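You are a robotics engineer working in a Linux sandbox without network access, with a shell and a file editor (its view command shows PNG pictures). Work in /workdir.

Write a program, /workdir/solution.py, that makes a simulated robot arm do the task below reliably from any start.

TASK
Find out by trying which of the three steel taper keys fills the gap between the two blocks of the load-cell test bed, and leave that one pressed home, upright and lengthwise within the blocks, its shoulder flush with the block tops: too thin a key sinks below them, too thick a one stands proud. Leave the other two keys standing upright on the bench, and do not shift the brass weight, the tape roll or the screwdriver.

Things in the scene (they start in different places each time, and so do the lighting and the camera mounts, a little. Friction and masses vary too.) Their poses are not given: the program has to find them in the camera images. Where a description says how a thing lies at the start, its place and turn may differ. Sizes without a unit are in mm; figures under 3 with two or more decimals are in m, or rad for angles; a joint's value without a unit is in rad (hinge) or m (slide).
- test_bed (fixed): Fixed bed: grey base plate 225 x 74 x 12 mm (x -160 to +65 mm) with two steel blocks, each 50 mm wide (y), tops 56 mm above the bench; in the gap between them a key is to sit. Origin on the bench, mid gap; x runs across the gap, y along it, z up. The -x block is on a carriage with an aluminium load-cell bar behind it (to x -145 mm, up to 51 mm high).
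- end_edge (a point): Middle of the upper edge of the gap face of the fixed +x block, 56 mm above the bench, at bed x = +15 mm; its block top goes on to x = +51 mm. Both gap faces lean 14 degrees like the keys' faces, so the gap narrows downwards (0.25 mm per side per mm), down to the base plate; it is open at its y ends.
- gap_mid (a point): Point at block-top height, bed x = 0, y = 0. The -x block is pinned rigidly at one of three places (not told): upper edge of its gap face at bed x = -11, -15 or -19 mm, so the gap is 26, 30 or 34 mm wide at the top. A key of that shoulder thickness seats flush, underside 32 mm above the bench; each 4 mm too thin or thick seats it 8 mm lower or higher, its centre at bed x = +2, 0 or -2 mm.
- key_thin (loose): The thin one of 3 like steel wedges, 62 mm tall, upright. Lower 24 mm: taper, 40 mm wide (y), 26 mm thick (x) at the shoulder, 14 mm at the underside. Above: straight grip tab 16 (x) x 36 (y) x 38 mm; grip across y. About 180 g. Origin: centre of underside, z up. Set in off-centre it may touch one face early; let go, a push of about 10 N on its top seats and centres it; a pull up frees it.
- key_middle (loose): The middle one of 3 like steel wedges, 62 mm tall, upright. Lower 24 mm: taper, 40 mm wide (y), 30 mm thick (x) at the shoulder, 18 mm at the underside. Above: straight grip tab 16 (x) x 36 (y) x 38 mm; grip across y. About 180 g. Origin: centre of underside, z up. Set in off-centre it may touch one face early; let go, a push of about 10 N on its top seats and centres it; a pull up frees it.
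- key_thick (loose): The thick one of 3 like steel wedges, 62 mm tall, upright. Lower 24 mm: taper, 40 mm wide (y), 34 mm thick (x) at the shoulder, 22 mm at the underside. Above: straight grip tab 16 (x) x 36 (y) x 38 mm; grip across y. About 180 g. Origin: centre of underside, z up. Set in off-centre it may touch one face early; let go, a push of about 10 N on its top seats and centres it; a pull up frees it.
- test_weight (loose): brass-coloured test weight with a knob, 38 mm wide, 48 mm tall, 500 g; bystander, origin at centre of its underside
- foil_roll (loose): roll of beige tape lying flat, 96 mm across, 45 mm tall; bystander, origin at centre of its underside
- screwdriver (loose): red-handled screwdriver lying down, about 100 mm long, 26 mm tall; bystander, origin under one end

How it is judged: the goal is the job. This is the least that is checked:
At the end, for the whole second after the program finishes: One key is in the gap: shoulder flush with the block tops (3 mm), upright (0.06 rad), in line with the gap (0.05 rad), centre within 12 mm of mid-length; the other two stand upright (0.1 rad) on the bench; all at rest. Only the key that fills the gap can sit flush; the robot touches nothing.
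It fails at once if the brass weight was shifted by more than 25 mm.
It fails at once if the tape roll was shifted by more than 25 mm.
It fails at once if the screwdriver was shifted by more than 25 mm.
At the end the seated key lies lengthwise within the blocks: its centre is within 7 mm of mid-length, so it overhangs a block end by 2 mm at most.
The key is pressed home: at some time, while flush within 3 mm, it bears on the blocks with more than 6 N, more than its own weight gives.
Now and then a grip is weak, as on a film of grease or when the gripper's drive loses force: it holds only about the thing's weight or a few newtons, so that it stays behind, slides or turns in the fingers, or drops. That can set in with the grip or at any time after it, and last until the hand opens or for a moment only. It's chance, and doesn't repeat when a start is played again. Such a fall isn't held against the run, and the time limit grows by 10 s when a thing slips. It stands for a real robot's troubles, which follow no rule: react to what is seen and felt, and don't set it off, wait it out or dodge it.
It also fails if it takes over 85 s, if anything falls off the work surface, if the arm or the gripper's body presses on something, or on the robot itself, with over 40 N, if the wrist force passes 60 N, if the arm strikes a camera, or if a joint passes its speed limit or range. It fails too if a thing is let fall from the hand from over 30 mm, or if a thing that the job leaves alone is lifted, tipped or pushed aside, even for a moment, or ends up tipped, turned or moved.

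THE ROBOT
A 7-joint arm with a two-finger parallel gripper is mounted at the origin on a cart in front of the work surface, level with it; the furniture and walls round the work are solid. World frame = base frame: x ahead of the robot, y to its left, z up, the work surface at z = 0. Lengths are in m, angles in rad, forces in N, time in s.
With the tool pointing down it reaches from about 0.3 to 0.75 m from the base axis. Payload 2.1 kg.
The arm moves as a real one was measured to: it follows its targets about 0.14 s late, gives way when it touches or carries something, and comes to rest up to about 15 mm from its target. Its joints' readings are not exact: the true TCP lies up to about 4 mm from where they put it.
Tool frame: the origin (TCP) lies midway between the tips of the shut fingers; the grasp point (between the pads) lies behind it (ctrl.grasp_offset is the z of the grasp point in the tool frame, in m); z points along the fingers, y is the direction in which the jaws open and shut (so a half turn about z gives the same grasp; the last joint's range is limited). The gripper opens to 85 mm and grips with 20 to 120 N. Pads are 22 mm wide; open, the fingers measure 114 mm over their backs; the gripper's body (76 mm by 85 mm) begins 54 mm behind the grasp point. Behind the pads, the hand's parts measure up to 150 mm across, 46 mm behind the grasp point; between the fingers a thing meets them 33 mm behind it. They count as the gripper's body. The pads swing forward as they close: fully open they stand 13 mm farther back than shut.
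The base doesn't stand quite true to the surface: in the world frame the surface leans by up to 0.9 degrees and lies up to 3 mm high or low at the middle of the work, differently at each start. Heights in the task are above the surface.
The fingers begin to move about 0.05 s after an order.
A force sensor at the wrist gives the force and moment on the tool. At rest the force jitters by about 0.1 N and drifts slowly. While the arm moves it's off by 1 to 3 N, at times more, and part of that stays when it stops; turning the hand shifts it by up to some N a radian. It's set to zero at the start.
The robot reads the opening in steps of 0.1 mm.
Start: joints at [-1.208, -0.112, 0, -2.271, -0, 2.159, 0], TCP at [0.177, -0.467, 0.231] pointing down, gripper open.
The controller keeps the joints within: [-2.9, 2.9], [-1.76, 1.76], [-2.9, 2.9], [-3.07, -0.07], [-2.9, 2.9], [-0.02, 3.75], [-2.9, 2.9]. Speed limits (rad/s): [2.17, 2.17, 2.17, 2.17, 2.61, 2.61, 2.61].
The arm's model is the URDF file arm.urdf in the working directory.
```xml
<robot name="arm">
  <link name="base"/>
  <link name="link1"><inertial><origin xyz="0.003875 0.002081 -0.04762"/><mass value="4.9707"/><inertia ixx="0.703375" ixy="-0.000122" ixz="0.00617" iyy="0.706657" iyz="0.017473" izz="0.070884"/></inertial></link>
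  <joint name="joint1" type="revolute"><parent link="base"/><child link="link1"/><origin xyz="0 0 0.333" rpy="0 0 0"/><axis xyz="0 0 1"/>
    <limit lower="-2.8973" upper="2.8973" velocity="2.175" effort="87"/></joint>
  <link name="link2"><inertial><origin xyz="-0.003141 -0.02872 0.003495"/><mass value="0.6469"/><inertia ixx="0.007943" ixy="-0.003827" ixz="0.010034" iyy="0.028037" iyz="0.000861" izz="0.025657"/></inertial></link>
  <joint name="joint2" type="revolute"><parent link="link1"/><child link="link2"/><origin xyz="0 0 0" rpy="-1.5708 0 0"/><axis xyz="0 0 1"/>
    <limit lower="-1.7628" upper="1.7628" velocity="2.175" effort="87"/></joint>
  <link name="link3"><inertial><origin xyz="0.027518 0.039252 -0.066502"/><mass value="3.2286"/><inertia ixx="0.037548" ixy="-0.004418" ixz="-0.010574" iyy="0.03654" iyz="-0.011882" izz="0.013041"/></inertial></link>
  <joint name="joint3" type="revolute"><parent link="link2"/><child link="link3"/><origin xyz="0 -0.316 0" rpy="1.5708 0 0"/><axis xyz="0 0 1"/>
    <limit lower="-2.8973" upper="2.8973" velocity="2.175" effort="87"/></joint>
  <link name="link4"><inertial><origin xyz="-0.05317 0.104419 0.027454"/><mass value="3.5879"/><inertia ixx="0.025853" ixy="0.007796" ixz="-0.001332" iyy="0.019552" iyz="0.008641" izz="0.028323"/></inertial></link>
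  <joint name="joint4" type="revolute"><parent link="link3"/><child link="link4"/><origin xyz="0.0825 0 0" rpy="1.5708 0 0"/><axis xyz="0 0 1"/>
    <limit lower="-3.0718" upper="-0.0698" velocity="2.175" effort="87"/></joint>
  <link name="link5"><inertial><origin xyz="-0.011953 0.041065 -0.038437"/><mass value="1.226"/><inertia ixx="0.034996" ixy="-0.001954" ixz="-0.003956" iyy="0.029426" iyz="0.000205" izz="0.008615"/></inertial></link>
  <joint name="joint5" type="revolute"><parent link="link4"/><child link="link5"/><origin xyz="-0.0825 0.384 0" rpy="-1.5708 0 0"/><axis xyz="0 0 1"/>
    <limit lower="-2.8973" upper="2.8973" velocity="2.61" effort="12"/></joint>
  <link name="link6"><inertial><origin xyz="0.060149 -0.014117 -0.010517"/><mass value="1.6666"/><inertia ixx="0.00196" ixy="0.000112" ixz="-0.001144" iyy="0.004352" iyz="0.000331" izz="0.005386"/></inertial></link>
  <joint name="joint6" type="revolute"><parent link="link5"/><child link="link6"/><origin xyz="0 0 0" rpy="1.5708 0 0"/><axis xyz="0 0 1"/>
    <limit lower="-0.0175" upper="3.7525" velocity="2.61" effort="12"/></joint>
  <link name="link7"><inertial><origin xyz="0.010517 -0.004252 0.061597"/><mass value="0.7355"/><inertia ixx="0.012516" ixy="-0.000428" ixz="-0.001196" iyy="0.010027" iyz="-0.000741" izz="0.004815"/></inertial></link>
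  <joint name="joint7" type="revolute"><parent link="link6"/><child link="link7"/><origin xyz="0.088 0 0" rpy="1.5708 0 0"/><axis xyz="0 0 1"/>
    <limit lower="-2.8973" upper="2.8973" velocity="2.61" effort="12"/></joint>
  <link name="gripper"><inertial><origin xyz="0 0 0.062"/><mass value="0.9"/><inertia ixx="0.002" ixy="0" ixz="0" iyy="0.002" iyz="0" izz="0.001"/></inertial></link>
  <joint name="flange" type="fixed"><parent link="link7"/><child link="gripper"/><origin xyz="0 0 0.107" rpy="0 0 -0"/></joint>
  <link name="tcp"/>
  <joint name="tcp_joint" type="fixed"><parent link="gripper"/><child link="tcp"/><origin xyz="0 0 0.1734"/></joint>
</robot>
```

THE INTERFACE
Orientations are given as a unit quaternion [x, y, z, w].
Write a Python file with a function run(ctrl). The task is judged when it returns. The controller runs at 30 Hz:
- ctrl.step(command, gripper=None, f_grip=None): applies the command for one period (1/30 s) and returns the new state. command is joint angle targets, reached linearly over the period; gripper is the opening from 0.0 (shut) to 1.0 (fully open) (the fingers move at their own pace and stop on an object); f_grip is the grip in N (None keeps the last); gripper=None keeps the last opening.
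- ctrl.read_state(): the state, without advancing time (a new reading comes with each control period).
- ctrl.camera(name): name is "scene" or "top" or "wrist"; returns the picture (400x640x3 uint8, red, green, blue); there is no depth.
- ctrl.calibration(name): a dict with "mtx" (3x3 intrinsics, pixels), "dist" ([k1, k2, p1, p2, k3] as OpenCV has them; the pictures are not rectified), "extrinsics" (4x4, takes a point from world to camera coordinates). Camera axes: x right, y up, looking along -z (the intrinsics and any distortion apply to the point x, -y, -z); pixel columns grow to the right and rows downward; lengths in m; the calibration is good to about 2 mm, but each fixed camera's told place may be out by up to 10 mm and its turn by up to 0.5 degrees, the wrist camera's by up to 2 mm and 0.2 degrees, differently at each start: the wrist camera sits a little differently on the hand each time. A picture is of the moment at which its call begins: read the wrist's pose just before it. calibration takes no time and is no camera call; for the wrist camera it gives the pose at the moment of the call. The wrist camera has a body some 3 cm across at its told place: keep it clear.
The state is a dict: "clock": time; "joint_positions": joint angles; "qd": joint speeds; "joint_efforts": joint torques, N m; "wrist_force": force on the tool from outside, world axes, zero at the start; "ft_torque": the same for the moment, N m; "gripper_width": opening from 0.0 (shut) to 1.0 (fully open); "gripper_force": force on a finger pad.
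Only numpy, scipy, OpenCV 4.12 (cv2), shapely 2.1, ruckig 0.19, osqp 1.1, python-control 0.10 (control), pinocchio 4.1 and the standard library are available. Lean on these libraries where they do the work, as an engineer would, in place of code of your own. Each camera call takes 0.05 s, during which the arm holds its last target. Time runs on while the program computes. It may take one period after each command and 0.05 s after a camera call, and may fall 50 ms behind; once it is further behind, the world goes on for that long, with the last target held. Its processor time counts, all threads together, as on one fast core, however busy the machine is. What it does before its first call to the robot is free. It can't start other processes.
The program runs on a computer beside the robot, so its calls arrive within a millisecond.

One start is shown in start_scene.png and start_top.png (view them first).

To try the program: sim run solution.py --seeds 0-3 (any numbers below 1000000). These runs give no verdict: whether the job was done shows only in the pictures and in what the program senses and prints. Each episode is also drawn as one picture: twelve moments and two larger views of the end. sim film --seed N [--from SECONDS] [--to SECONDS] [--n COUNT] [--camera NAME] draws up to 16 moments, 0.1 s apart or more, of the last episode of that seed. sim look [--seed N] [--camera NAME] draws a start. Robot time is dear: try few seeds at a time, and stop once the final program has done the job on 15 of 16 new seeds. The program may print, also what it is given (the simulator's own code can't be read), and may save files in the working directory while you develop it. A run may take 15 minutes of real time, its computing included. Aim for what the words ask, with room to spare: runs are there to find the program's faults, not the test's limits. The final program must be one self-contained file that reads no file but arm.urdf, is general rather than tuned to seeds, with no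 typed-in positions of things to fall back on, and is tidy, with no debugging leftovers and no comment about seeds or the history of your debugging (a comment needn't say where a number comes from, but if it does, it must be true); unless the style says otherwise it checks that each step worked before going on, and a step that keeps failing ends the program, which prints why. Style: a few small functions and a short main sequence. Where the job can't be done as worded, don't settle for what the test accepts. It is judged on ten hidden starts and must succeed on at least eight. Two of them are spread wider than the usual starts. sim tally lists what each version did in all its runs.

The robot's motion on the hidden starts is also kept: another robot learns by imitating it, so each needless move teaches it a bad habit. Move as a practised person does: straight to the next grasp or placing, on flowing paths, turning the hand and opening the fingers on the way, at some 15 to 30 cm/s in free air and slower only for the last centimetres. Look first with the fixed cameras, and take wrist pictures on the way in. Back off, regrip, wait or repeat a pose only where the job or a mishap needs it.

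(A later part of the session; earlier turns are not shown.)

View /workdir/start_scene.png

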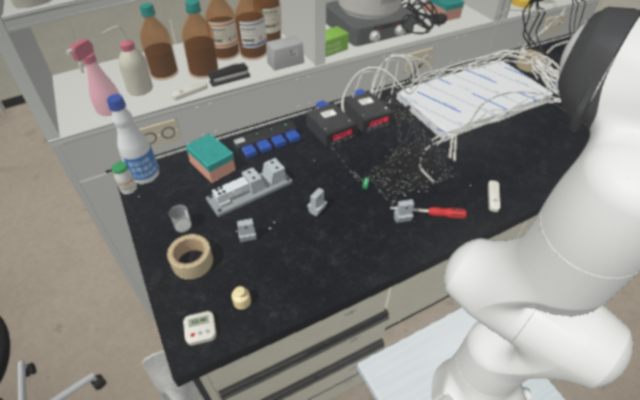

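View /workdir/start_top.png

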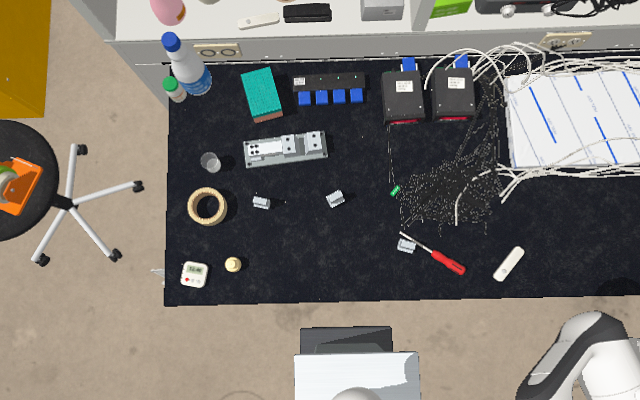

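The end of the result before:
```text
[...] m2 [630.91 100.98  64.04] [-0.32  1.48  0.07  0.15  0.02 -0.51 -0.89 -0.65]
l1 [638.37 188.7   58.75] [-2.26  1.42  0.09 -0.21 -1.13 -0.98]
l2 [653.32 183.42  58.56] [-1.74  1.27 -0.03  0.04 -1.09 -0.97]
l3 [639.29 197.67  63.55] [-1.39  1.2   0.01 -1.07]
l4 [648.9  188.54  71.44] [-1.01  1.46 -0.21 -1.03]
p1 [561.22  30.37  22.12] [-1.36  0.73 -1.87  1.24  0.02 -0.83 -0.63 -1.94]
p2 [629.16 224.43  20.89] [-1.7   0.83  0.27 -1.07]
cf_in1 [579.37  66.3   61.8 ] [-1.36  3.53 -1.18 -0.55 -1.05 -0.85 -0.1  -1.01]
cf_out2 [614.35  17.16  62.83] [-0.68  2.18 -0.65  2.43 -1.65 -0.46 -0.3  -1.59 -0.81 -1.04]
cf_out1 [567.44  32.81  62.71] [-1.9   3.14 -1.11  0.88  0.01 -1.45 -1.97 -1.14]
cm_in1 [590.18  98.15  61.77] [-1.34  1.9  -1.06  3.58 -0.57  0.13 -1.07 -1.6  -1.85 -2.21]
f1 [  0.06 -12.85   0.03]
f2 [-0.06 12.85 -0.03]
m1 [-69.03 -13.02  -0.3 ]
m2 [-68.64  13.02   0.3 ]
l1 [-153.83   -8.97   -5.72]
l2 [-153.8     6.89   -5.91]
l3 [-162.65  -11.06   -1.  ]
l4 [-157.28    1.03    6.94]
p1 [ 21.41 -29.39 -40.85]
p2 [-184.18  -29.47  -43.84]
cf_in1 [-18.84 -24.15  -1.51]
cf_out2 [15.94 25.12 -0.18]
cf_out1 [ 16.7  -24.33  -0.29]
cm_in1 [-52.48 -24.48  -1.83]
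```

```bash
cd /workdir; cat > g3.py <<'E'
import io,contextlib
with contextlib.redirect_stdout(io.StringIO()): exec(open('g2.py').read())
import pinocchio as pin
views=[3,4,7,8,9,10]
def model(g):
    fx,mx,y,z,l1,l2,ly,lz,p1,p2,py,pz=g
    return dict(f1=(fx,-y,z),f2=(fx,y,z),m1=(mx,-y,z),m2=(mx,y,z),l1=(l1,-ly,lz),l2=(l1,ly,lz),l3=(l2,-ly,lz),l4=(l2,ly,lz),p1=(p1,-py,pz),p2=(p2,-py,pz),cf_in1=(15,-25,56),cf_out2=(51,25,56),cf_out1=(51,-25,56),cm_in1=(-19,-25,56))
def res(v,show=False):
    M=model(v[:12]);R=pin.rpy.rpyToMatrix(*v[15:18]);r=[]
    for j,k in enumerate(views):
        c=dict(P[k][2]);e=v[18:24]+v[25+6*j:31+6*j];c['extrinsics']=pin.exp6(e).homogeneous@c['extrinsics'];K=c['mtx'].copy();K[0,0]*=1+v[24];K[1,1]*=1+v[24];c['mtx']=K
        for n,o in O.items():
            if k in o: r+=list((proj(c,(R@np.array(M[n])/1000+v[12:15])[None])[0]-o[k])/(.7 if n[0]=='c' else .2))
    r+=list(v[25:]/np.tile([.0003]*3+[.001]*3,6))+list(v[18:25]/np.r_[[.002]*3,[.005]*3,.005])
    return np.array(r)
v=np.r_[34,-35,13,57,-120,-132,8,52,56,-151,29,15,.608,.07,.005,0,0,-1.9,np.zeros(43)]
s=least_squares(res,v,x_scale='jac');print(s.x[:12],s.x[12:25]*1000,s.fun.std(),s.x[25:].reshape(-1,6)*1000,sep='\n')
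print(np.sqrt(np.diag(np.linalg.inv(s.jac.T@s.jac)))[:12])
E
python g3.py
```

```text
[  34.43  -35.55   13.02   57.12 -121.72 -133.72    8.02   50.74   56.32 -149.42   28.99   16.64]
[  604.84    73.57     3.78   -11.52     4.89 -1904.67     2.15    -1.24    -0.28    -0.8     -0.34     0.2     -2.25]
0.7807745134434496
[[ 0.03  0.07 -0.05  0.23 -0.29 -0.14]
 [-0.02  0.03  0.01  0.2   0.04 -0.29]
 [ 0.12 -0.06 -0.16 -0.28  0.29 -0.35]
 [-0.07  0.01 -0.06 -0.1  -0.08  0.23]
 [-0.14  0.02  0.16  0.25  0.33  0.57]
 [ 0.13 -0.09  0.09 -0.33 -0.3  -0.01]]
[0.15 0.18 0.05 0.37 0.4  0.44 0.05 0.52 0.23 0.73 0.27 0.64]
```

```bash
cd /workdir; mkdir -p looks; for s in $(seq 6 45); do f=$(sim look --seed $s --camera top | awk '{print $2}'); mv $f looks/$s.png; done; for s in 0 1 2 3 4 5; do cp pics/look_$((s+1)).png looks/$s.png; done; cp start_top.png looks/46.png
python -c "
import cv2,numpy as np
I=[cv2.imread(f'looks/{i}.png')[70:310,140:520] for i in range(6,46)]
cv2.imwrite('m.png',np.vstack([np.hstack(I[i:i+5]) for i in range(0,40,5)]))"
```

View /workdir/m.png

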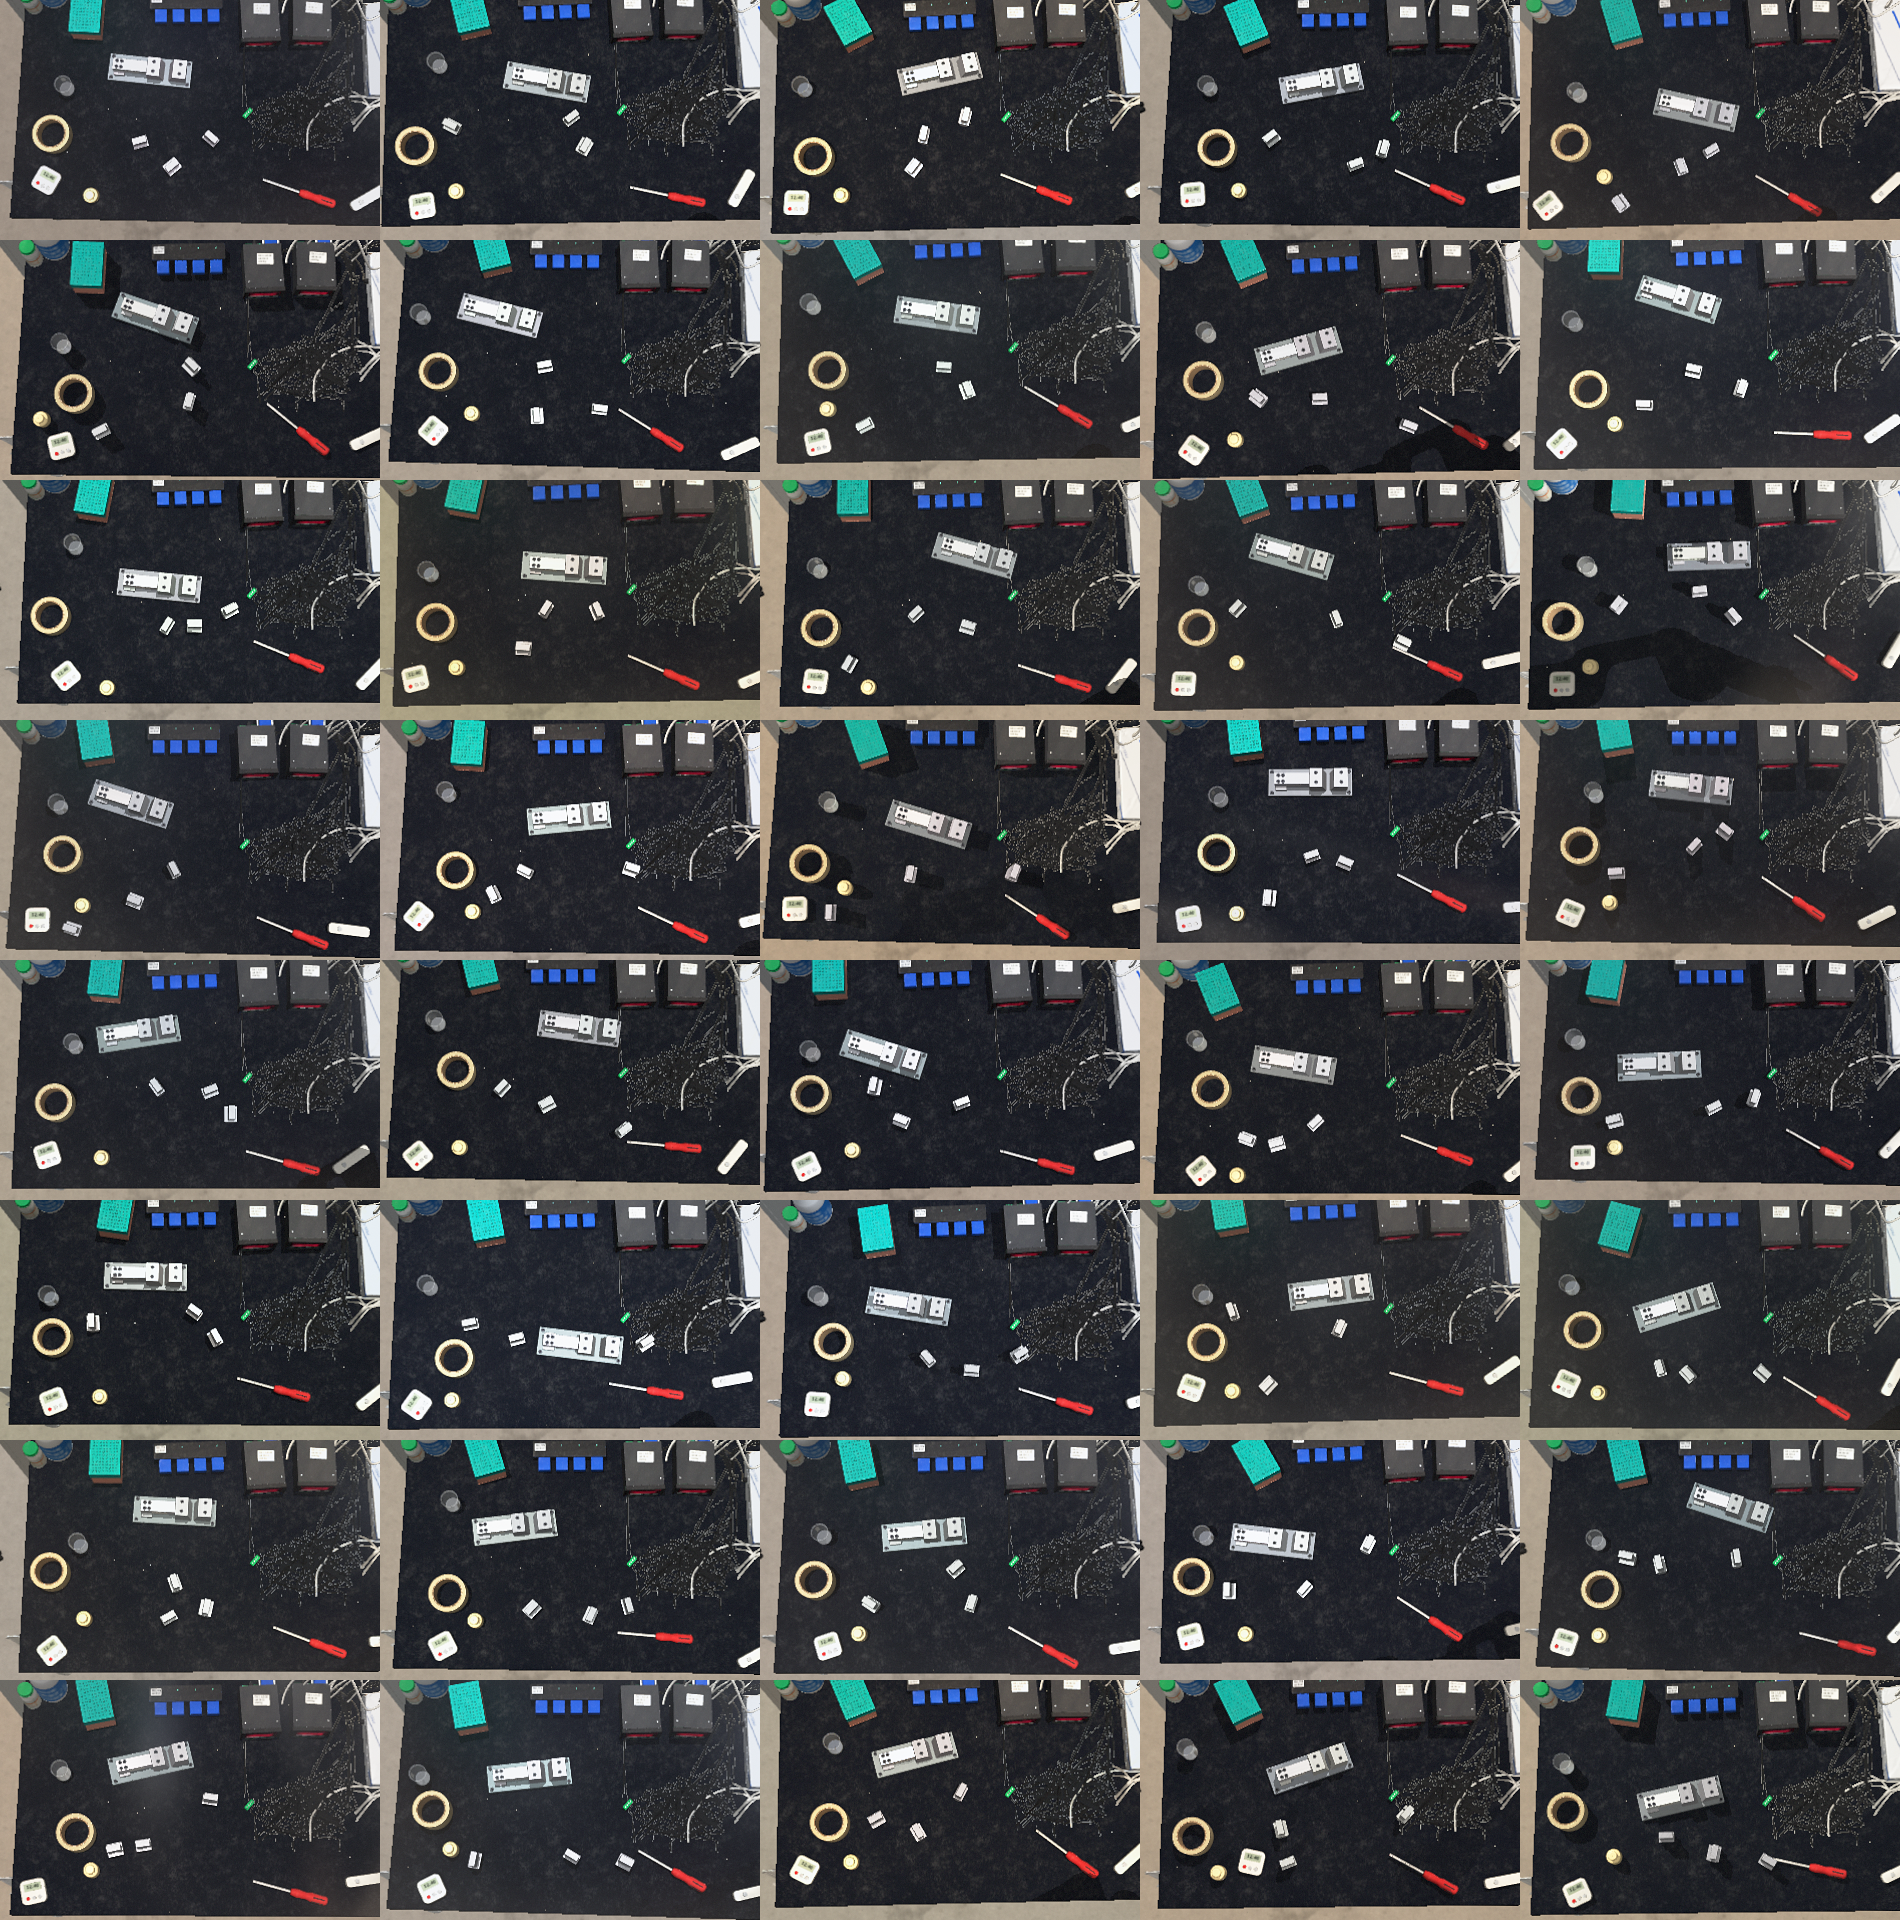

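```bash
cd /workdir; cat > vis.py <<'E'
"""Find by trial the taper key that fills the test bed's gap and press it home."""
from dataclasses import dataclass, field

import cv2
import numpy as np
import pinocchio as pin
import ruckig
from scipy.optimize import least_squares
from scipy.spatial import cKDTree

cv2.setNumThreads(1)
MM = 1e-3
SIZES = np.array([26, 30, 34]) * MM      # key shoulders, and the gaps that they fill
KEY_HEIGHT, BLOCK_TOP, SEAT = 62 * MM, 56 * MM, 32 * MM
FINGER_ROW = 245                         # the fingers fill the wrist picture below this row


class Failure(Exception):
    """A step of the job could not be done."""


def turn(axis, angle):
    return pin.rpy.rotate(axis, float(angle))


# ---------------------------------------------------------------- seeing

class View:
    """A picture with its calibration."""

    def __init__(self, ctrl, name):
        cal = ctrl.calibration(name)
        self.rgb = ctrl.camera(name)
        self.mtx, self.dist = cal["mtx"], cal["dist"]
        self.to_camera = np.diag([1., -1, -1]) @ cal["extrinsics"][:3]
        self.eye = np.linalg.inv(cal["extrinsics"])[:3, 3]
        self.rows = FINGER_ROW if name == "wrist" else len(self.rgb)
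        self.grey = self.rgb[..., 0].astype(np.float32)
        self.bench = float(np.percentile(self.grey[:self.rows:4, ::4], 45 if name == "wrist" else 20))

    def project(self, points):
        p = np.atleast_2d(points) @ self.to_camera[:, :3].T + self.to_camera[:, 3]
        xy = p[:, :2] / p[:, 2:]
        xy *= 1 + self.dist[0] * (xy ** 2).sum(1, keepdims=True)
        return xy @ self.mtx[:2, :2].T + self.mtx[:2, 2]

    def locate(self, pixels, z):
        """World points at height z that the pixels show."""
        xy = cv2.undistortPoints(np.reshape(pixels, (-1, 1, 2)).astype(float), self.mtx, self.dist)[:, 0]
        rays = np.c_[xy, np.ones(len(xy))] @ self.to_camera[:, :3]
        return self.eye + rays * (z - self.eye[2]) / rays[:, 2:]

    def scale(self, point):
        """Pixels per metre at a point."""
        return self.mtx[0, 0] / (self.to_camera[2] @ np.r_[point, 1])

    def steel(self):
        """0 on the dark bench, 1 on bright metal."""
        low, high = min(1.3 * self.bench + 8, 220), min(2.2 * self.bench + 20, 250)
        return np.clip((self.grey - low) / (high - low), 0, 1)


@dataclass(eq=False)
class Thing:
    """Estimate of a key or the bed: x, y, z, yaw and size (shoulder or gap), with covariance."""
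    est: np.ndarray
    cov: np.ndarray = field(default_factory=lambda: np.diag([.015, .015, .005, .15, .005]) ** 2)

    def place(self, points, est=None):
        est = self.est if est is None else est
        return points @ turn("z", est[3]).T + est[:3]

    def solve(self, residuals, start):
        """Best compromise of a picture's residuals with what is known; returns est, cov."""
        drift = np.diag([1.5 * MM, 1.5 * MM, MM, .005, .2 * MM]) ** 2
        weight = np.linalg.cholesky(np.linalg.inv(self.cov + drift)).T
        fit = least_squares(lambda e: np.r_[residuals(e), weight @ (e - self.est)], start,
                            loss="soft_l1", x_scale=[MM, MM, MM, .02, MM], max_nfev=6)
        return fit.x, np.linalg.inv(fit.jac.T @ fit.jac)


def screws(gap):
    """The screw heads on the fixed block, the moving block and the load cell, in the bed's frame."""
    face = 15 - gap / MM
    pairs = [(34.5, 13, 57), (face - 16.5, 13, 57), (face - 102.7, 8, 51), (face - 114.7, 8, 51)]
    return np.array([(x, side * y, z) for x, y, z in pairs for side in (-1, 1)]) * MM


def dark_spots(view, scale):
    """Sub-pixel centres of dark spots of a screw head's size (determinant of the Hessian)."""
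    sigma = max(.9, 2.2 * MM * scale)
    smooth = cv2.GaussianBlur(np.log(view.grey + 40), (0, 0), sigma)
    xx, yy, xy = (cv2.Sobel(smooth, -1, *d, scale=sigma ** 2 / 4) for d in ((2, 0), (0, 2), (1, 1)))
    blob = np.where(xx > 0, xx * yy - xy ** 2, 0)
    v, u = np.nonzero(((blob > .006) & (blob == cv2.dilate(blob, np.ones((3, 3)))))[1:-1, 1:-1])
    v, u = v + 1, u + 1

    def vertex(before, after):
        return (after - before) / (2 * (2 * blob[v, u] - before - after) + 1e-9)
    return np.c_[u + vertex(blob[v, u - 1], blob[v, u + 1]), v + vertex(blob[v - 1, u], blob[v + 1, u])]


def fit_bed(view, bed, spots, start, least):
    """Update the bed from the spots at its screws, if at least `least` of them are seen."""
    miss, index = cKDTree(spots).query(view.project(bed.place(screws(start[4]), start)))
    seen = miss < 4 * MM * view.scale(start[:3])
    if seen.sum() < least:
        return False
    bed.est, bed.cov = bed.solve(
        lambda e: (view.project(bed.place(screws(e[4])[seen], e)) - spots[index[seen]]).ravel() / .4, start)
    return True


def bed_guesses(view, spots):
    """Bed estimates that take a pair of spots for a block's screws, and how well each fits the spots."""
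    points = view.locate(spots, 57 * MM)[:, :2] @ [1, 1j]
    across = points[:, None] - points
    i, j = np.nonzero(abs(abs(across) - 26 * MM) < 3 * MM)
    along, middle = across[i, j] / abs(across[i, j]) / 1j, (points[i] + points[j]) / 2
    tree, guesses, scores = cKDTree(np.c_[points.real, points.imag]), [], []
    for gap in SIZES:
        pattern = screws(gap)[:, :2] @ [1, 1j]
        for block in pattern[[0, 2]].real:
            origin = middle - along * block
            heads = origin[:, None] + along[:, None] * pattern
            miss = tree.query(np.stack([heads.real, heads.imag], -1))[0]
            scores.append(np.exp(-(miss / (4 * MM)) ** 2).sum(1))
            guesses.append(np.c_[origin.real, origin.imag, np.zeros(len(i)), np.angle(along), np.full(len(i), gap)])
    return np.vstack(guesses), np.concatenate(scores)


def find_bed(view):
    spots = dark_spots(view, view.scale(view.locate(view.mtx[:2, 2], 0)[0]))
    guesses, scores = bed_guesses(view, spots)
    for guess in guesses[np.argsort(-scores)[:5]]:
        bed = Thing(guess)
        if fit_bed(view, bed, spots, guess, 6):
            bed.cov[:2, :2] += np.eye(2) * .015 ** 2
            return bed
    raise Failure("the test bed is not to be seen")


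def see_bed(view, bed):
    """Update the bed from a wrist picture; says whether it was seen."""
    spots = dark_spots(view, view.scale(bed.est[:3] + [0, 0, BLOCK_TOP]))
    if len(spots) < 2:
        return False
    guesses, scores = bed_guesses(view, spots)
    guesses[:, 3] = bed.est[3] + (guesses[:, 3] - bed.est[3] + np.pi) % (2 * np.pi) - np.pi
    off = (guesses - bed.est) / (np.sqrt(np.diag(bed.cov)) + [3 * MM, 3 * MM, np.inf, .04, MM])
    scores -= (off ** 2).sum(1) / 6
    return scores.max(initial=0) > 1 and fit_bed(view, bed, spots, guesses[scores.argmax()], 2)


def key_corners(size):
    """Corners of the taper (first eight) and of the tab, in the key's frame."""
    half = size / MM / 2
    rings = [(half - 6, 20, 0), (half, 20, 24), (8, 18, 24), (8, 18, 62)]
    return np.array([(i * x, j * y, z) for x, y, z in rings for i in (-1, 1) for j in (-1, 1)]) * MM


def key_pixels(view, key, est):
    return view.project(key.place(key_corners(est[4]), est))


def match_key(view, steel, key, est, reach):
    """Slide the key's silhouette over the picture; returns the best contrast and that estimate."""
    scale = view.scale(est[:3] + [0, 0, .03])
    pixels, rim, reach = key_pixels(view, key, est), max(2, round(4 * MM * scale)), round(reach * scale)
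    corner = np.floor(pixels.min(0)).astype(int) - rim
    shape = np.zeros((np.ceil(pixels.max(0)).astype(int) + rim + 1 - corner)[::-1], np.uint8)
    for part in pixels[:8], pixels[8:]:
        cv2.fillConvexPoly(shape, cv2.convexHull(np.int32((part - corner) * 16)), 1, shift=4)
    ring = cv2.dilate(shape, np.ones((3, 3)), iterations=rim) - shape
    size = np.array(shape.shape[::-1]) + 2 * reach
    window = cv2.getRectSubPix(steel, size.tolist(), (corner - reach + (size - 1) / 2).tolist())
    contrast = cv2.matchTemplate(window, np.float32(shape / shape.sum() - ring / ring.sum()), cv2.TM_CCORR)
    _, score, _, at = cv2.minMaxLoc(contrast)
    middle = est[:3] + [0, 0, .03]
    moved = view.locate(view.project(middle) + at - reach, middle[2])[0] - middle
    return score, est + np.r_[moved, 0, 0]


def outline(pixels):
    """Samples on a key's silhouette, as weights of its corners, and their outward normals."""
    hulls = [8 * k + cv2.convexHull(np.float32(pixels[8 * k:8 * k + 8]), returnPoints=False)[:, 0] for k in (0, 1)]
    weights, normals = [], []
    for hull, other in hulls, hulls[::-1]:
        for a, b in zip(hull, np.roll(hull, -1)):
            edge = pixels[b] - pixels[a]
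            length = np.hypot(*edge)
            for s in np.linspace(1.5, length - 1.5, min(8, int(length / 2.5))) / length:
                if cv2.pointPolygonTest(np.float32(pixels[other]), (pixels[a] + s * edge).tolist(), True) < -1:
                    weights.append(np.bincount([a, b], [1 - s, s], 16))
                    normals.append([edge[1] / length, -edge[0] / length])
    return np.array(weights), np.array(normals)


def fit_key(view, key, est):
    """Update a key by fitting its silhouette to the edges; says whether enough of them fit."""
    image, steps = np.log(view.grey + 10), np.arange(-3, 3.1, .5)
    for _ in range(2):
        pixels = key_pixels(view, key, est)
        weights, normals = outline(pixels)
        rays = np.float32((weights @ pixels)[:, None] + normals[:, None] * steps[:, None])
        profile = cv2.remap(image, rays, None, cv2.INTER_LINEAR, borderValue=np.nan)
        drop = -np.diff(np.minimum(profile, np.log(3 * view.bench + 30)))
        good = (drop.sum(1) > .12) & (rays[..., 1].max(1) < view.rows)
        if good.mean() < .5:
            return False
        weights, normals, drop = weights[good], normals[good], np.maximum(drop[good], 0) ** 3
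        edges = weights @ pixels + normals * (drop @ (steps[1:] - .25) / drop.sum(1) - BLUR)[:, None]

        def residuals(e):
            return ((weights @ key_pixels(view, key, e) - edges) * normals).sum(1) / .5
        est, cov = key.solve(residuals, est)
    key.dbg = (np.round(good.mean(), 2), np.round(np.median(abs(residuals(est))), 2))
    if np.median(abs(residuals(est))) > 1.5:
        return False
    key.est, key.cov = est, cov
    return True

BLUR = .5

def find_keys(view, bed):
    """The three keys in a picture of the whole bench."""
    steel = view.steel()
    plate = bed.place(np.array([(x, y, z) for x in (-160, 65) for y in (-37, 37) for z in (0, 30)]) * MM)
    cv2.fillConvexPoly(steel, cv2.convexHull(np.int32(view.project(plate).round())), 0)
    solid = (steel > .6) & (view.rgb[..., 2] > .75 * view.grey)
    _, _, stats, centres = cv2.connectedComponentsWithStats(
        cv2.morphologyEx(np.uint8(solid), cv2.MORPH_OPEN, np.ones((4, 4))))
    found = []
    for area, (x, y, z) in zip(stats[:, 4], view.locate(centres, .04)):
        if .25 < np.hypot(x, y) < .77 and x > .25 and 400 < area / (view.scale([x, y, z]) * MM) ** 2 < 2600:
            key = Thing(np.array([x, y, 0, 0, SIZES[1]]))
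            score, key.est = max((match_key(view, steel, key, key.est + [0, 0, 0, yaw, 0], .01)
                                  for yaw in np.arange(12) * np.pi / 12), key=lambda m: m[0])
            if fit_key(view, key, key.est):
                key.cov[:2, :2] += np.eye(2) * .015 ** 2
                found.append((score, key))
    return sorted(found, key=lambda f: -f[0])


def see_key(view, key):
    """Update a key from a wrist picture; says whether it was seen."""
    score, est = match_key(view, view.steel(), key, key.est, 6 * MM + 1.5 * np.sqrt(key.cov[0, 0]))
    key.score = score
    return score > .4 and fit_key(view, key, est)
E
cat > tv.py <<'E'
from vis import *
import pickle,time,sys
np.set_printoptions(precision=1,suppress=True,linewidth=200)
L,P=pickle.load(open('d/e1.pkl','rb'))
class C:
    def __init__(s,i,c): s.i,s.c=i,c
    def calibration(s,n): return s.c
    def camera(s,n): return s.i
if __name__=='__main__':
  for s in range(47):
    v=View(C(cv2.imread(f'looks/{s}.png')[...,::-1].copy(),P[0][2]),'top');t=time.process_time()
    b=find_bed(v);t1=time.process_time();K=find_keys(v,b)
    print(s,int(v.bench),'%.3f %.3f'%(t1-t,time.process_time()-t1),'%.1f'%(b.est[4]*1e3),np.sort([k.est[4]*1e3 for _,k in K[:3]]),['%.2f %.2f %.2f'%(sc,*k.dbg) for sc,k in K])
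  v=View(C(*P[0][1:3]),'top');b=find_bed(v);K=[k for _,k in find_keys(v,b)[:3]];print(b.est*1e3,[k.est*1e3 for k in K])
  for p in P[2:]:
    v=View(C(*p[1:3]),'wrist');t=time.process_time();print(v.bench,see_bed(v,b),b.est*1e3,time.process_time()-t)
    for k in K:
      px=key_pixels(v,k,k.est).mean(0)
      if 0<px[0]<640 and 0<px[1]<250: t=time.process_time();print('    ',K.index(k),see_key(v,k),k.est*1e3,k.score,k.dbg,time.process_time()-t)
E
OMP_NUM_THREADS=1 python tv.py
```

```text
0 33 0.030 0.044 34.0 [28.2 30.5 32.8] ['0.86 1.00 0.13', '0.80 1.00 0.35', '0.79 1.00 0.34']
1 30 0.026 0.044 31.2 [25.5 28.9 30.3] ['0.83 1.00 0.24', '0.79 1.00 0.17', '0.79 1.00 0.18']
2 32 0.027 0.063 32.6 [27.6 30.  30. ] ['0.86 1.00 0.26', '0.81 1.00 0.43', '0.72 1.00 0.10', '0.68 0.89 0.81', '0.50 1.00 0.33']
3 33 0.023 0.050 24.6 [24.7 28.7 30.2] ['0.81 1.00 0.17', '0.78 1.00 0.47', '0.76 1.00 0.19', '0.62 0.94 0.89']
4 34 0.029 0.049 30.2 [24.9 29.5 32.4] ['0.86 1.00 0.33', '0.82 1.00 0.36', '0.72 1.00 0.56']
5 35 0.025 0.051 31.8 [28.2 29.9 33.9] ['0.85 1.00 0.27', '0.78 1.00 0.17', '0.78 1.00 0.15', '0.63 0.87 1.16']
6 38 0.017 0.061 32.6 [27.9 30.  32.7] ['0.82 1.00 0.11', '0.78 1.00 0.21', '0.74 1.00 0.28', '0.67 0.93 0.96']
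7 31 0.021 0.038 27.7 [27.7 30.4 32.9] ['0.85 1.00 0.15', '0.83 1.00 0.30', '0.74 1.00 0.45']
8 35 0.023 0.035 32.8 [25.2 27.9 32.6] ['0.84 1.00 0.32', '0.84 1.00 0.15', '0.74 1.00 0.36']
9 30 0.022 0.045 28.4 [27.9 30.  31.8] ['0.82 1.00 0.37', '0.77 1.00 0.25', '0.74 1.00 0.16', '0.64 1.00 0.96']
10 37 0.020 0.052 32.3 [27.7 28.8 32.6] ['0.84 1.00 0.23', '0.80 1.00 0.18', '0.77 1.00 0.25', '0.64 0.90 1.02']
11 30 0.022 0.046 25.6 [24.6 29.7 29.7] ['0.89 1.00 0.13', '0.82 1.00 0.12', '0.77 1.00 0.32']
12 30 0.025 0.035 28.4 [29.9 30.9 32. ] ['0.88 1.00 0.35', '0.80 1.00 0.49', '0.75 1.00 0.51']
13 40 0.015 0.037 30.8 [29.9 31.3 32.9] ['0.89 1.00 0.24', '0.87 1.00 0.24', '0.78 1.00 0.19']
14 31 0.024 0.046 34.1 [25.9 30.  33.7] ['0.97 1.00 0.08', '0.84 1.00 0.12', '0.79 1.00 0.17', '0.63 0.95 0.80']
15 44 0.016 0.048 33.8 [25.7 28.3 30. ] ['0.84 1.00 0.26', '0.73 1.00 0.62', '0.71 1.00 0.39', '0.50 0.67 0.51']
16 33 0.020 0.045 28.4 [26.2 29.3 30.1] ['0.80 1.00 0.56', '0.71 1.00 0.22', '0.69 1.00 0.11', '0.52 1.00 0.10']
17 39 0.015 0.048 27.0 [27.6 29.  34. ] ['0.78 1.00 0.39', '0.75 1.00 0.21', '0.71 1.00 0.65', '0.65 1.00 1.27']
18 33 0.023 0.050 24.1 [29.1 30.  30.1] ['0.82 1.00 0.34', '0.81 1.00 0.18', '0.74 1.00 0.22', '0.66 0.90 0.79']
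19 35 0.024 0.065 27.7 [24.5 27.1 35.3] ['0.80 1.00 0.08', '0.70 1.00 0.36', '0.64 1.00 0.86', '0.54 0.95 0.78']
20 38 0.016 0.048 33.3 [29.8 29.9 30.6] ['0.86 1.00 0.13', '0.85 1.00 0.23', '0.82 1.00 0.25', '0.65 1.00 1.01']
21 37 0.019 0.052 24.7 [23.5 28.2 33. ] ['0.82 1.00 0.49', '0.76 1.00 0.20', '0.65 1.00 0.28', '0.63 1.00 1.09']
22 34 0.023 0.050 31.5 [26.3 28.8 29.4] ['0.84 1.00 0.31', '0.77 1.00 0.05', '0.72 1.00 0.35']
23 31 0.025 0.055 24.9 [27.9 30.2 30.5] ['0.86 1.00 0.29', '0.81 1.00 0.25', '0.79 1.00 0.45', '0.63 0.90 0.61']
24 33 0.023 0.079 30.7 [29.9 30.  32.7] ['0.82 1.00 0.08', '0.79 1.00 0.26', '0.74 1.00 0.34', '0.65 0.92 1.04', '0.40 0.75 1.06']
25 41 0.013 0.050 32.4 [26.  27.9 30.2] ['0.75 1.00 0.45', '0.74 1.00 0.36', '0.74 1.00 0.57']
26 35 0.017 0.062 24.7 [23.  31.5 31.6] ['0.86 1.00 0.14', '0.85 1.00 0.12', '0.75 1.00 0.64', '0.72 1.00 0.26']
27 30 0.022 0.043 27.4 [24.9 29.6 29.7] ['0.86 1.00 0.16', '0.83 1.00 0.24', '0.77 1.00 0.20']
28 29 0.021 0.048 26.3 [28.6 29.6 33. ] ['0.85 1.00 0.25', '0.79 1.00 0.37', '0.78 1.00 0.22', '0.62 0.93 1.21']
29 30 0.022 0.098 24.7 [29.6 29.8 33.7] ['0.85 1.00 0.20', '0.83 1.00 0.11', '0.79 1.00 0.27']
30 33 0.023 0.039 28.4 [27.2 28.8 32.4] ['0.81 1.00 0.49', '0.80 1.00 0.39', '0.75 1.00 0.33']
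31 30 0.022 0.049 24.4 [26.2 29.7 33.4] ['0.79 1.00 0.25', '0.75 1.00 0.19', '0.72 1.00 0.61', '0.65 0.93 1.07']
32 35 0.025 0.066 33.0 [25.6 30.1 32.6] ['0.83 1.00 0.38', '0.73 1.00 0.43', '0.65 1.00 0.53']
33 33 0.021 0.063 24.5 [24.1 30.6 35.2] ['0.83 1.00 0.45', '0.78 1.00 0.19', '0.66 0.94 1.08', '0.64 0.86 0.70']
34 44 0.016 0.048 34.4 [24.2 27.5 30.1] ['0.82 1.00 0.05', '0.78 1.00 0.18', '0.64 1.00 0.57']
35 41 0.016 0.049 29.5 [20.7 27.7 29.9] ['0.81 1.00 0.18', '0.81 1.00 0.15', '0.68 1.00 0.91', '0.67 1.00 1.12']
36 40 0.014 0.050 24.8 [28.  29.8 32. ] ['0.87 1.00 0.34', '0.81 1.00 0.33', '0.72 1.00 0.30', '0.66 0.92 1.14']
37 32 0.023 0.037 33.1 [27.4 27.5 30.1] ['0.87 1.00 0.17', '0.87 1.00 0.15', '0.72 1.00 0.47']
38 40 0.014 0.060 30.2 [24.  29.3 32.9] ['0.82 1.00 0.16', '0.75 1.00 0.27', '0.68 1.00 0.28']
39 33 0.023 0.050 32.4 [28.4 28.7 28.7] ['0.87 1.00 0.43', '0.79 1.00 0.22', '0.78 1.00 0.22', '0.66 0.95 0.92']
40 36 0.019 0.061 34.0 [24.8 28.1 32.5] ['0.80 1.00 0.30', '0.70 1.00 0.42', '0.68 1.00 0.53', '0.64 0.92 0.74', '0.46 0.74 1.09']
41 42 0.015 0.051 25.2 [30.  30.  32.3] ['0.77 1.00 0.18', '0.73 1.00 0.41', '0.71 1.00 0.37', '0.66 1.00 1.07']
42 43 0.015 0.050 28.8 [29.9 30.4 30.4] ['0.76 1.00 0.36', '0.71 1.00 0.33', '0.70 1.00 0.12', '0.62 0.94 1.09']
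43 33 0.024 0.037 29.6 [24.2 28.3 30.1] ['0.85 1.00 0.28', '0.84 1.00 0.30', '0.72 1.00 0.34']
44 30 0.023 0.033 25.7 [29.1 29.8 32. ] ['0.88 1.00 0.32', '0.78 1.00 0.05', '0.73 1.00 0.30']
45 30 0.020 0.037 29.1 [28.9 29.3 31.7] ['0.87 1.00 0.37', '0.80 1.00 0.31', '0.74 1.00 0.30']
46 35 0.022 0.049 31.2 [ 9.7 29.2 30.5] ['0.84 1.00 0.12', '0.80 0.71 1.30', '0.72 1.00 0.43', '0.64 0.95 1.17']
[  614.2    69.9     0.2 -1916.8    34. ] [array([ 458. ,  -39.9,   -0.2, 1910.9,   30.5]), array([ 559.3,  205.7,   -0.8, 1672.2,   32.8]), array([ 421.1,  196.6,   -0. , -105.9,   28.2])]
54.0 True [  609.9    76.5     0.4 -1915.8    33.9] 0.007668545999999665
     0 True [ 453.   -34.3   -0.4 1908.6   30.3] 0.9258090257644653 (np.float64(1.0), np.float64(0.4)) 0.008292386000000818
51.0 True [  608.7    75.8     0.4 -1907.9    34.6] 0.007143635000000259
     0 True [ 451.9  -35.2    1.3 1907.4   30.1] 0.9372273087501526 (np.float64(1.0), np.float64(0.18)) 0.007364944999999956
     1 True [ 550.9  211.8    0.7 1683.3   33.9] 0.8740949630737305 (np.float64(1.0), np.float64(0.39)) 0.008261265999999878
     2 True [ 411.6  200.7   -0.  -124.5   26.6] 0.8983764052391052 (np.float64(1.0), np.float64(0.42)) 0.008437686999999805
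48.0 True [  608.1    74.9     0.5 -1902.2    34.5] 0.008346837000000384
     0 True [ 451.6  -35.4    1.4 1911.4   30.2] 0.9316418170928955 (np.float64(1.0), np.float64(0.19)) 0.00836165599999994
     1 True [ 550.7  210.7    0.4 1682.    34.9] 0.9366660714149475 (np.float64(0.83), np.float64(0.38)) 0.008379846999999607
     2 True [ 411.5  198.9    0.6 -123.4   26.8] 0.9514219760894775 (np.float64(1.0), np.float64(0.23)) 0.007659805999999492
86.0 False [  608.1    74.9     0.5 -1902.2    34.5] 0.003977493999999915
     0 True [ 451.6  -34.3    0.6 1905.3   30.1] 0.9380630254745483 (np.float64(1.0), np.float64(0.34)) 0.008404405999999476
     2 True [ 411.8  201.3    2.1 -130.5   26.5] 0.7169169187545776 (np.float64(0.66), np.float64(0.27)) 0.008155166999999963
138.0 False [  608.1    74.9     0.5 -1902.2    34.5] 0.0037042529999995466
     0 True [ 451.3  -34.6    2.8 1904.7   30.1] 0.9556058049201965 (np.float64(0.72), np.float64(0.29)) 0.008040116000000097
39.0 True [  609.1    72.2    -1.  -1898.1    33.3] 0.006450234999999971
     0 True [ 451.9  -38.7    0.2 1912.3   30.5] 0.9278109073638916 (np.float64(1.0), np.float64(0.48)) 0.008445007000000615
46.0 True [  607.7    71.3     1.5 -1903.5    34.3] 0.0067482350000007685
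42.0 True [  607.1    71.9     5.8 -1903.2    33.1] 0.006802074999999519
     1 True [ 547.5  206.7    1.  1676.8   34.7] 0.9025467038154602 (np.float64(0.87), np.float64(0.47)) 0.00803029600000027
     2 True [ 409.9  194.3    4.6 -126.8   25.9] 0.6844490170478821 (np.float64(0.57), np.float64(0.25)) 0.00892952700000027
39.0 True [  606.6    69.9     1.3 -1903.6    34.7] 0.006727644999999782
     1 True [ 548.1  206.5    2.9 1675.6   34.5] 0.5720689296722412 (np.float64(0.56), np.float64(0.26)) 0.009558278000000087
41.0 True [  606.9    71.5     3.4 -1906.3    33.4] 0.008133525999999947
     1 True [ 547.7  206.5    1.7 1674.6   34.3] 0.7524548768997192 (np.float64(0.75), np.float64(0.43)) 0.008096285999999786
```

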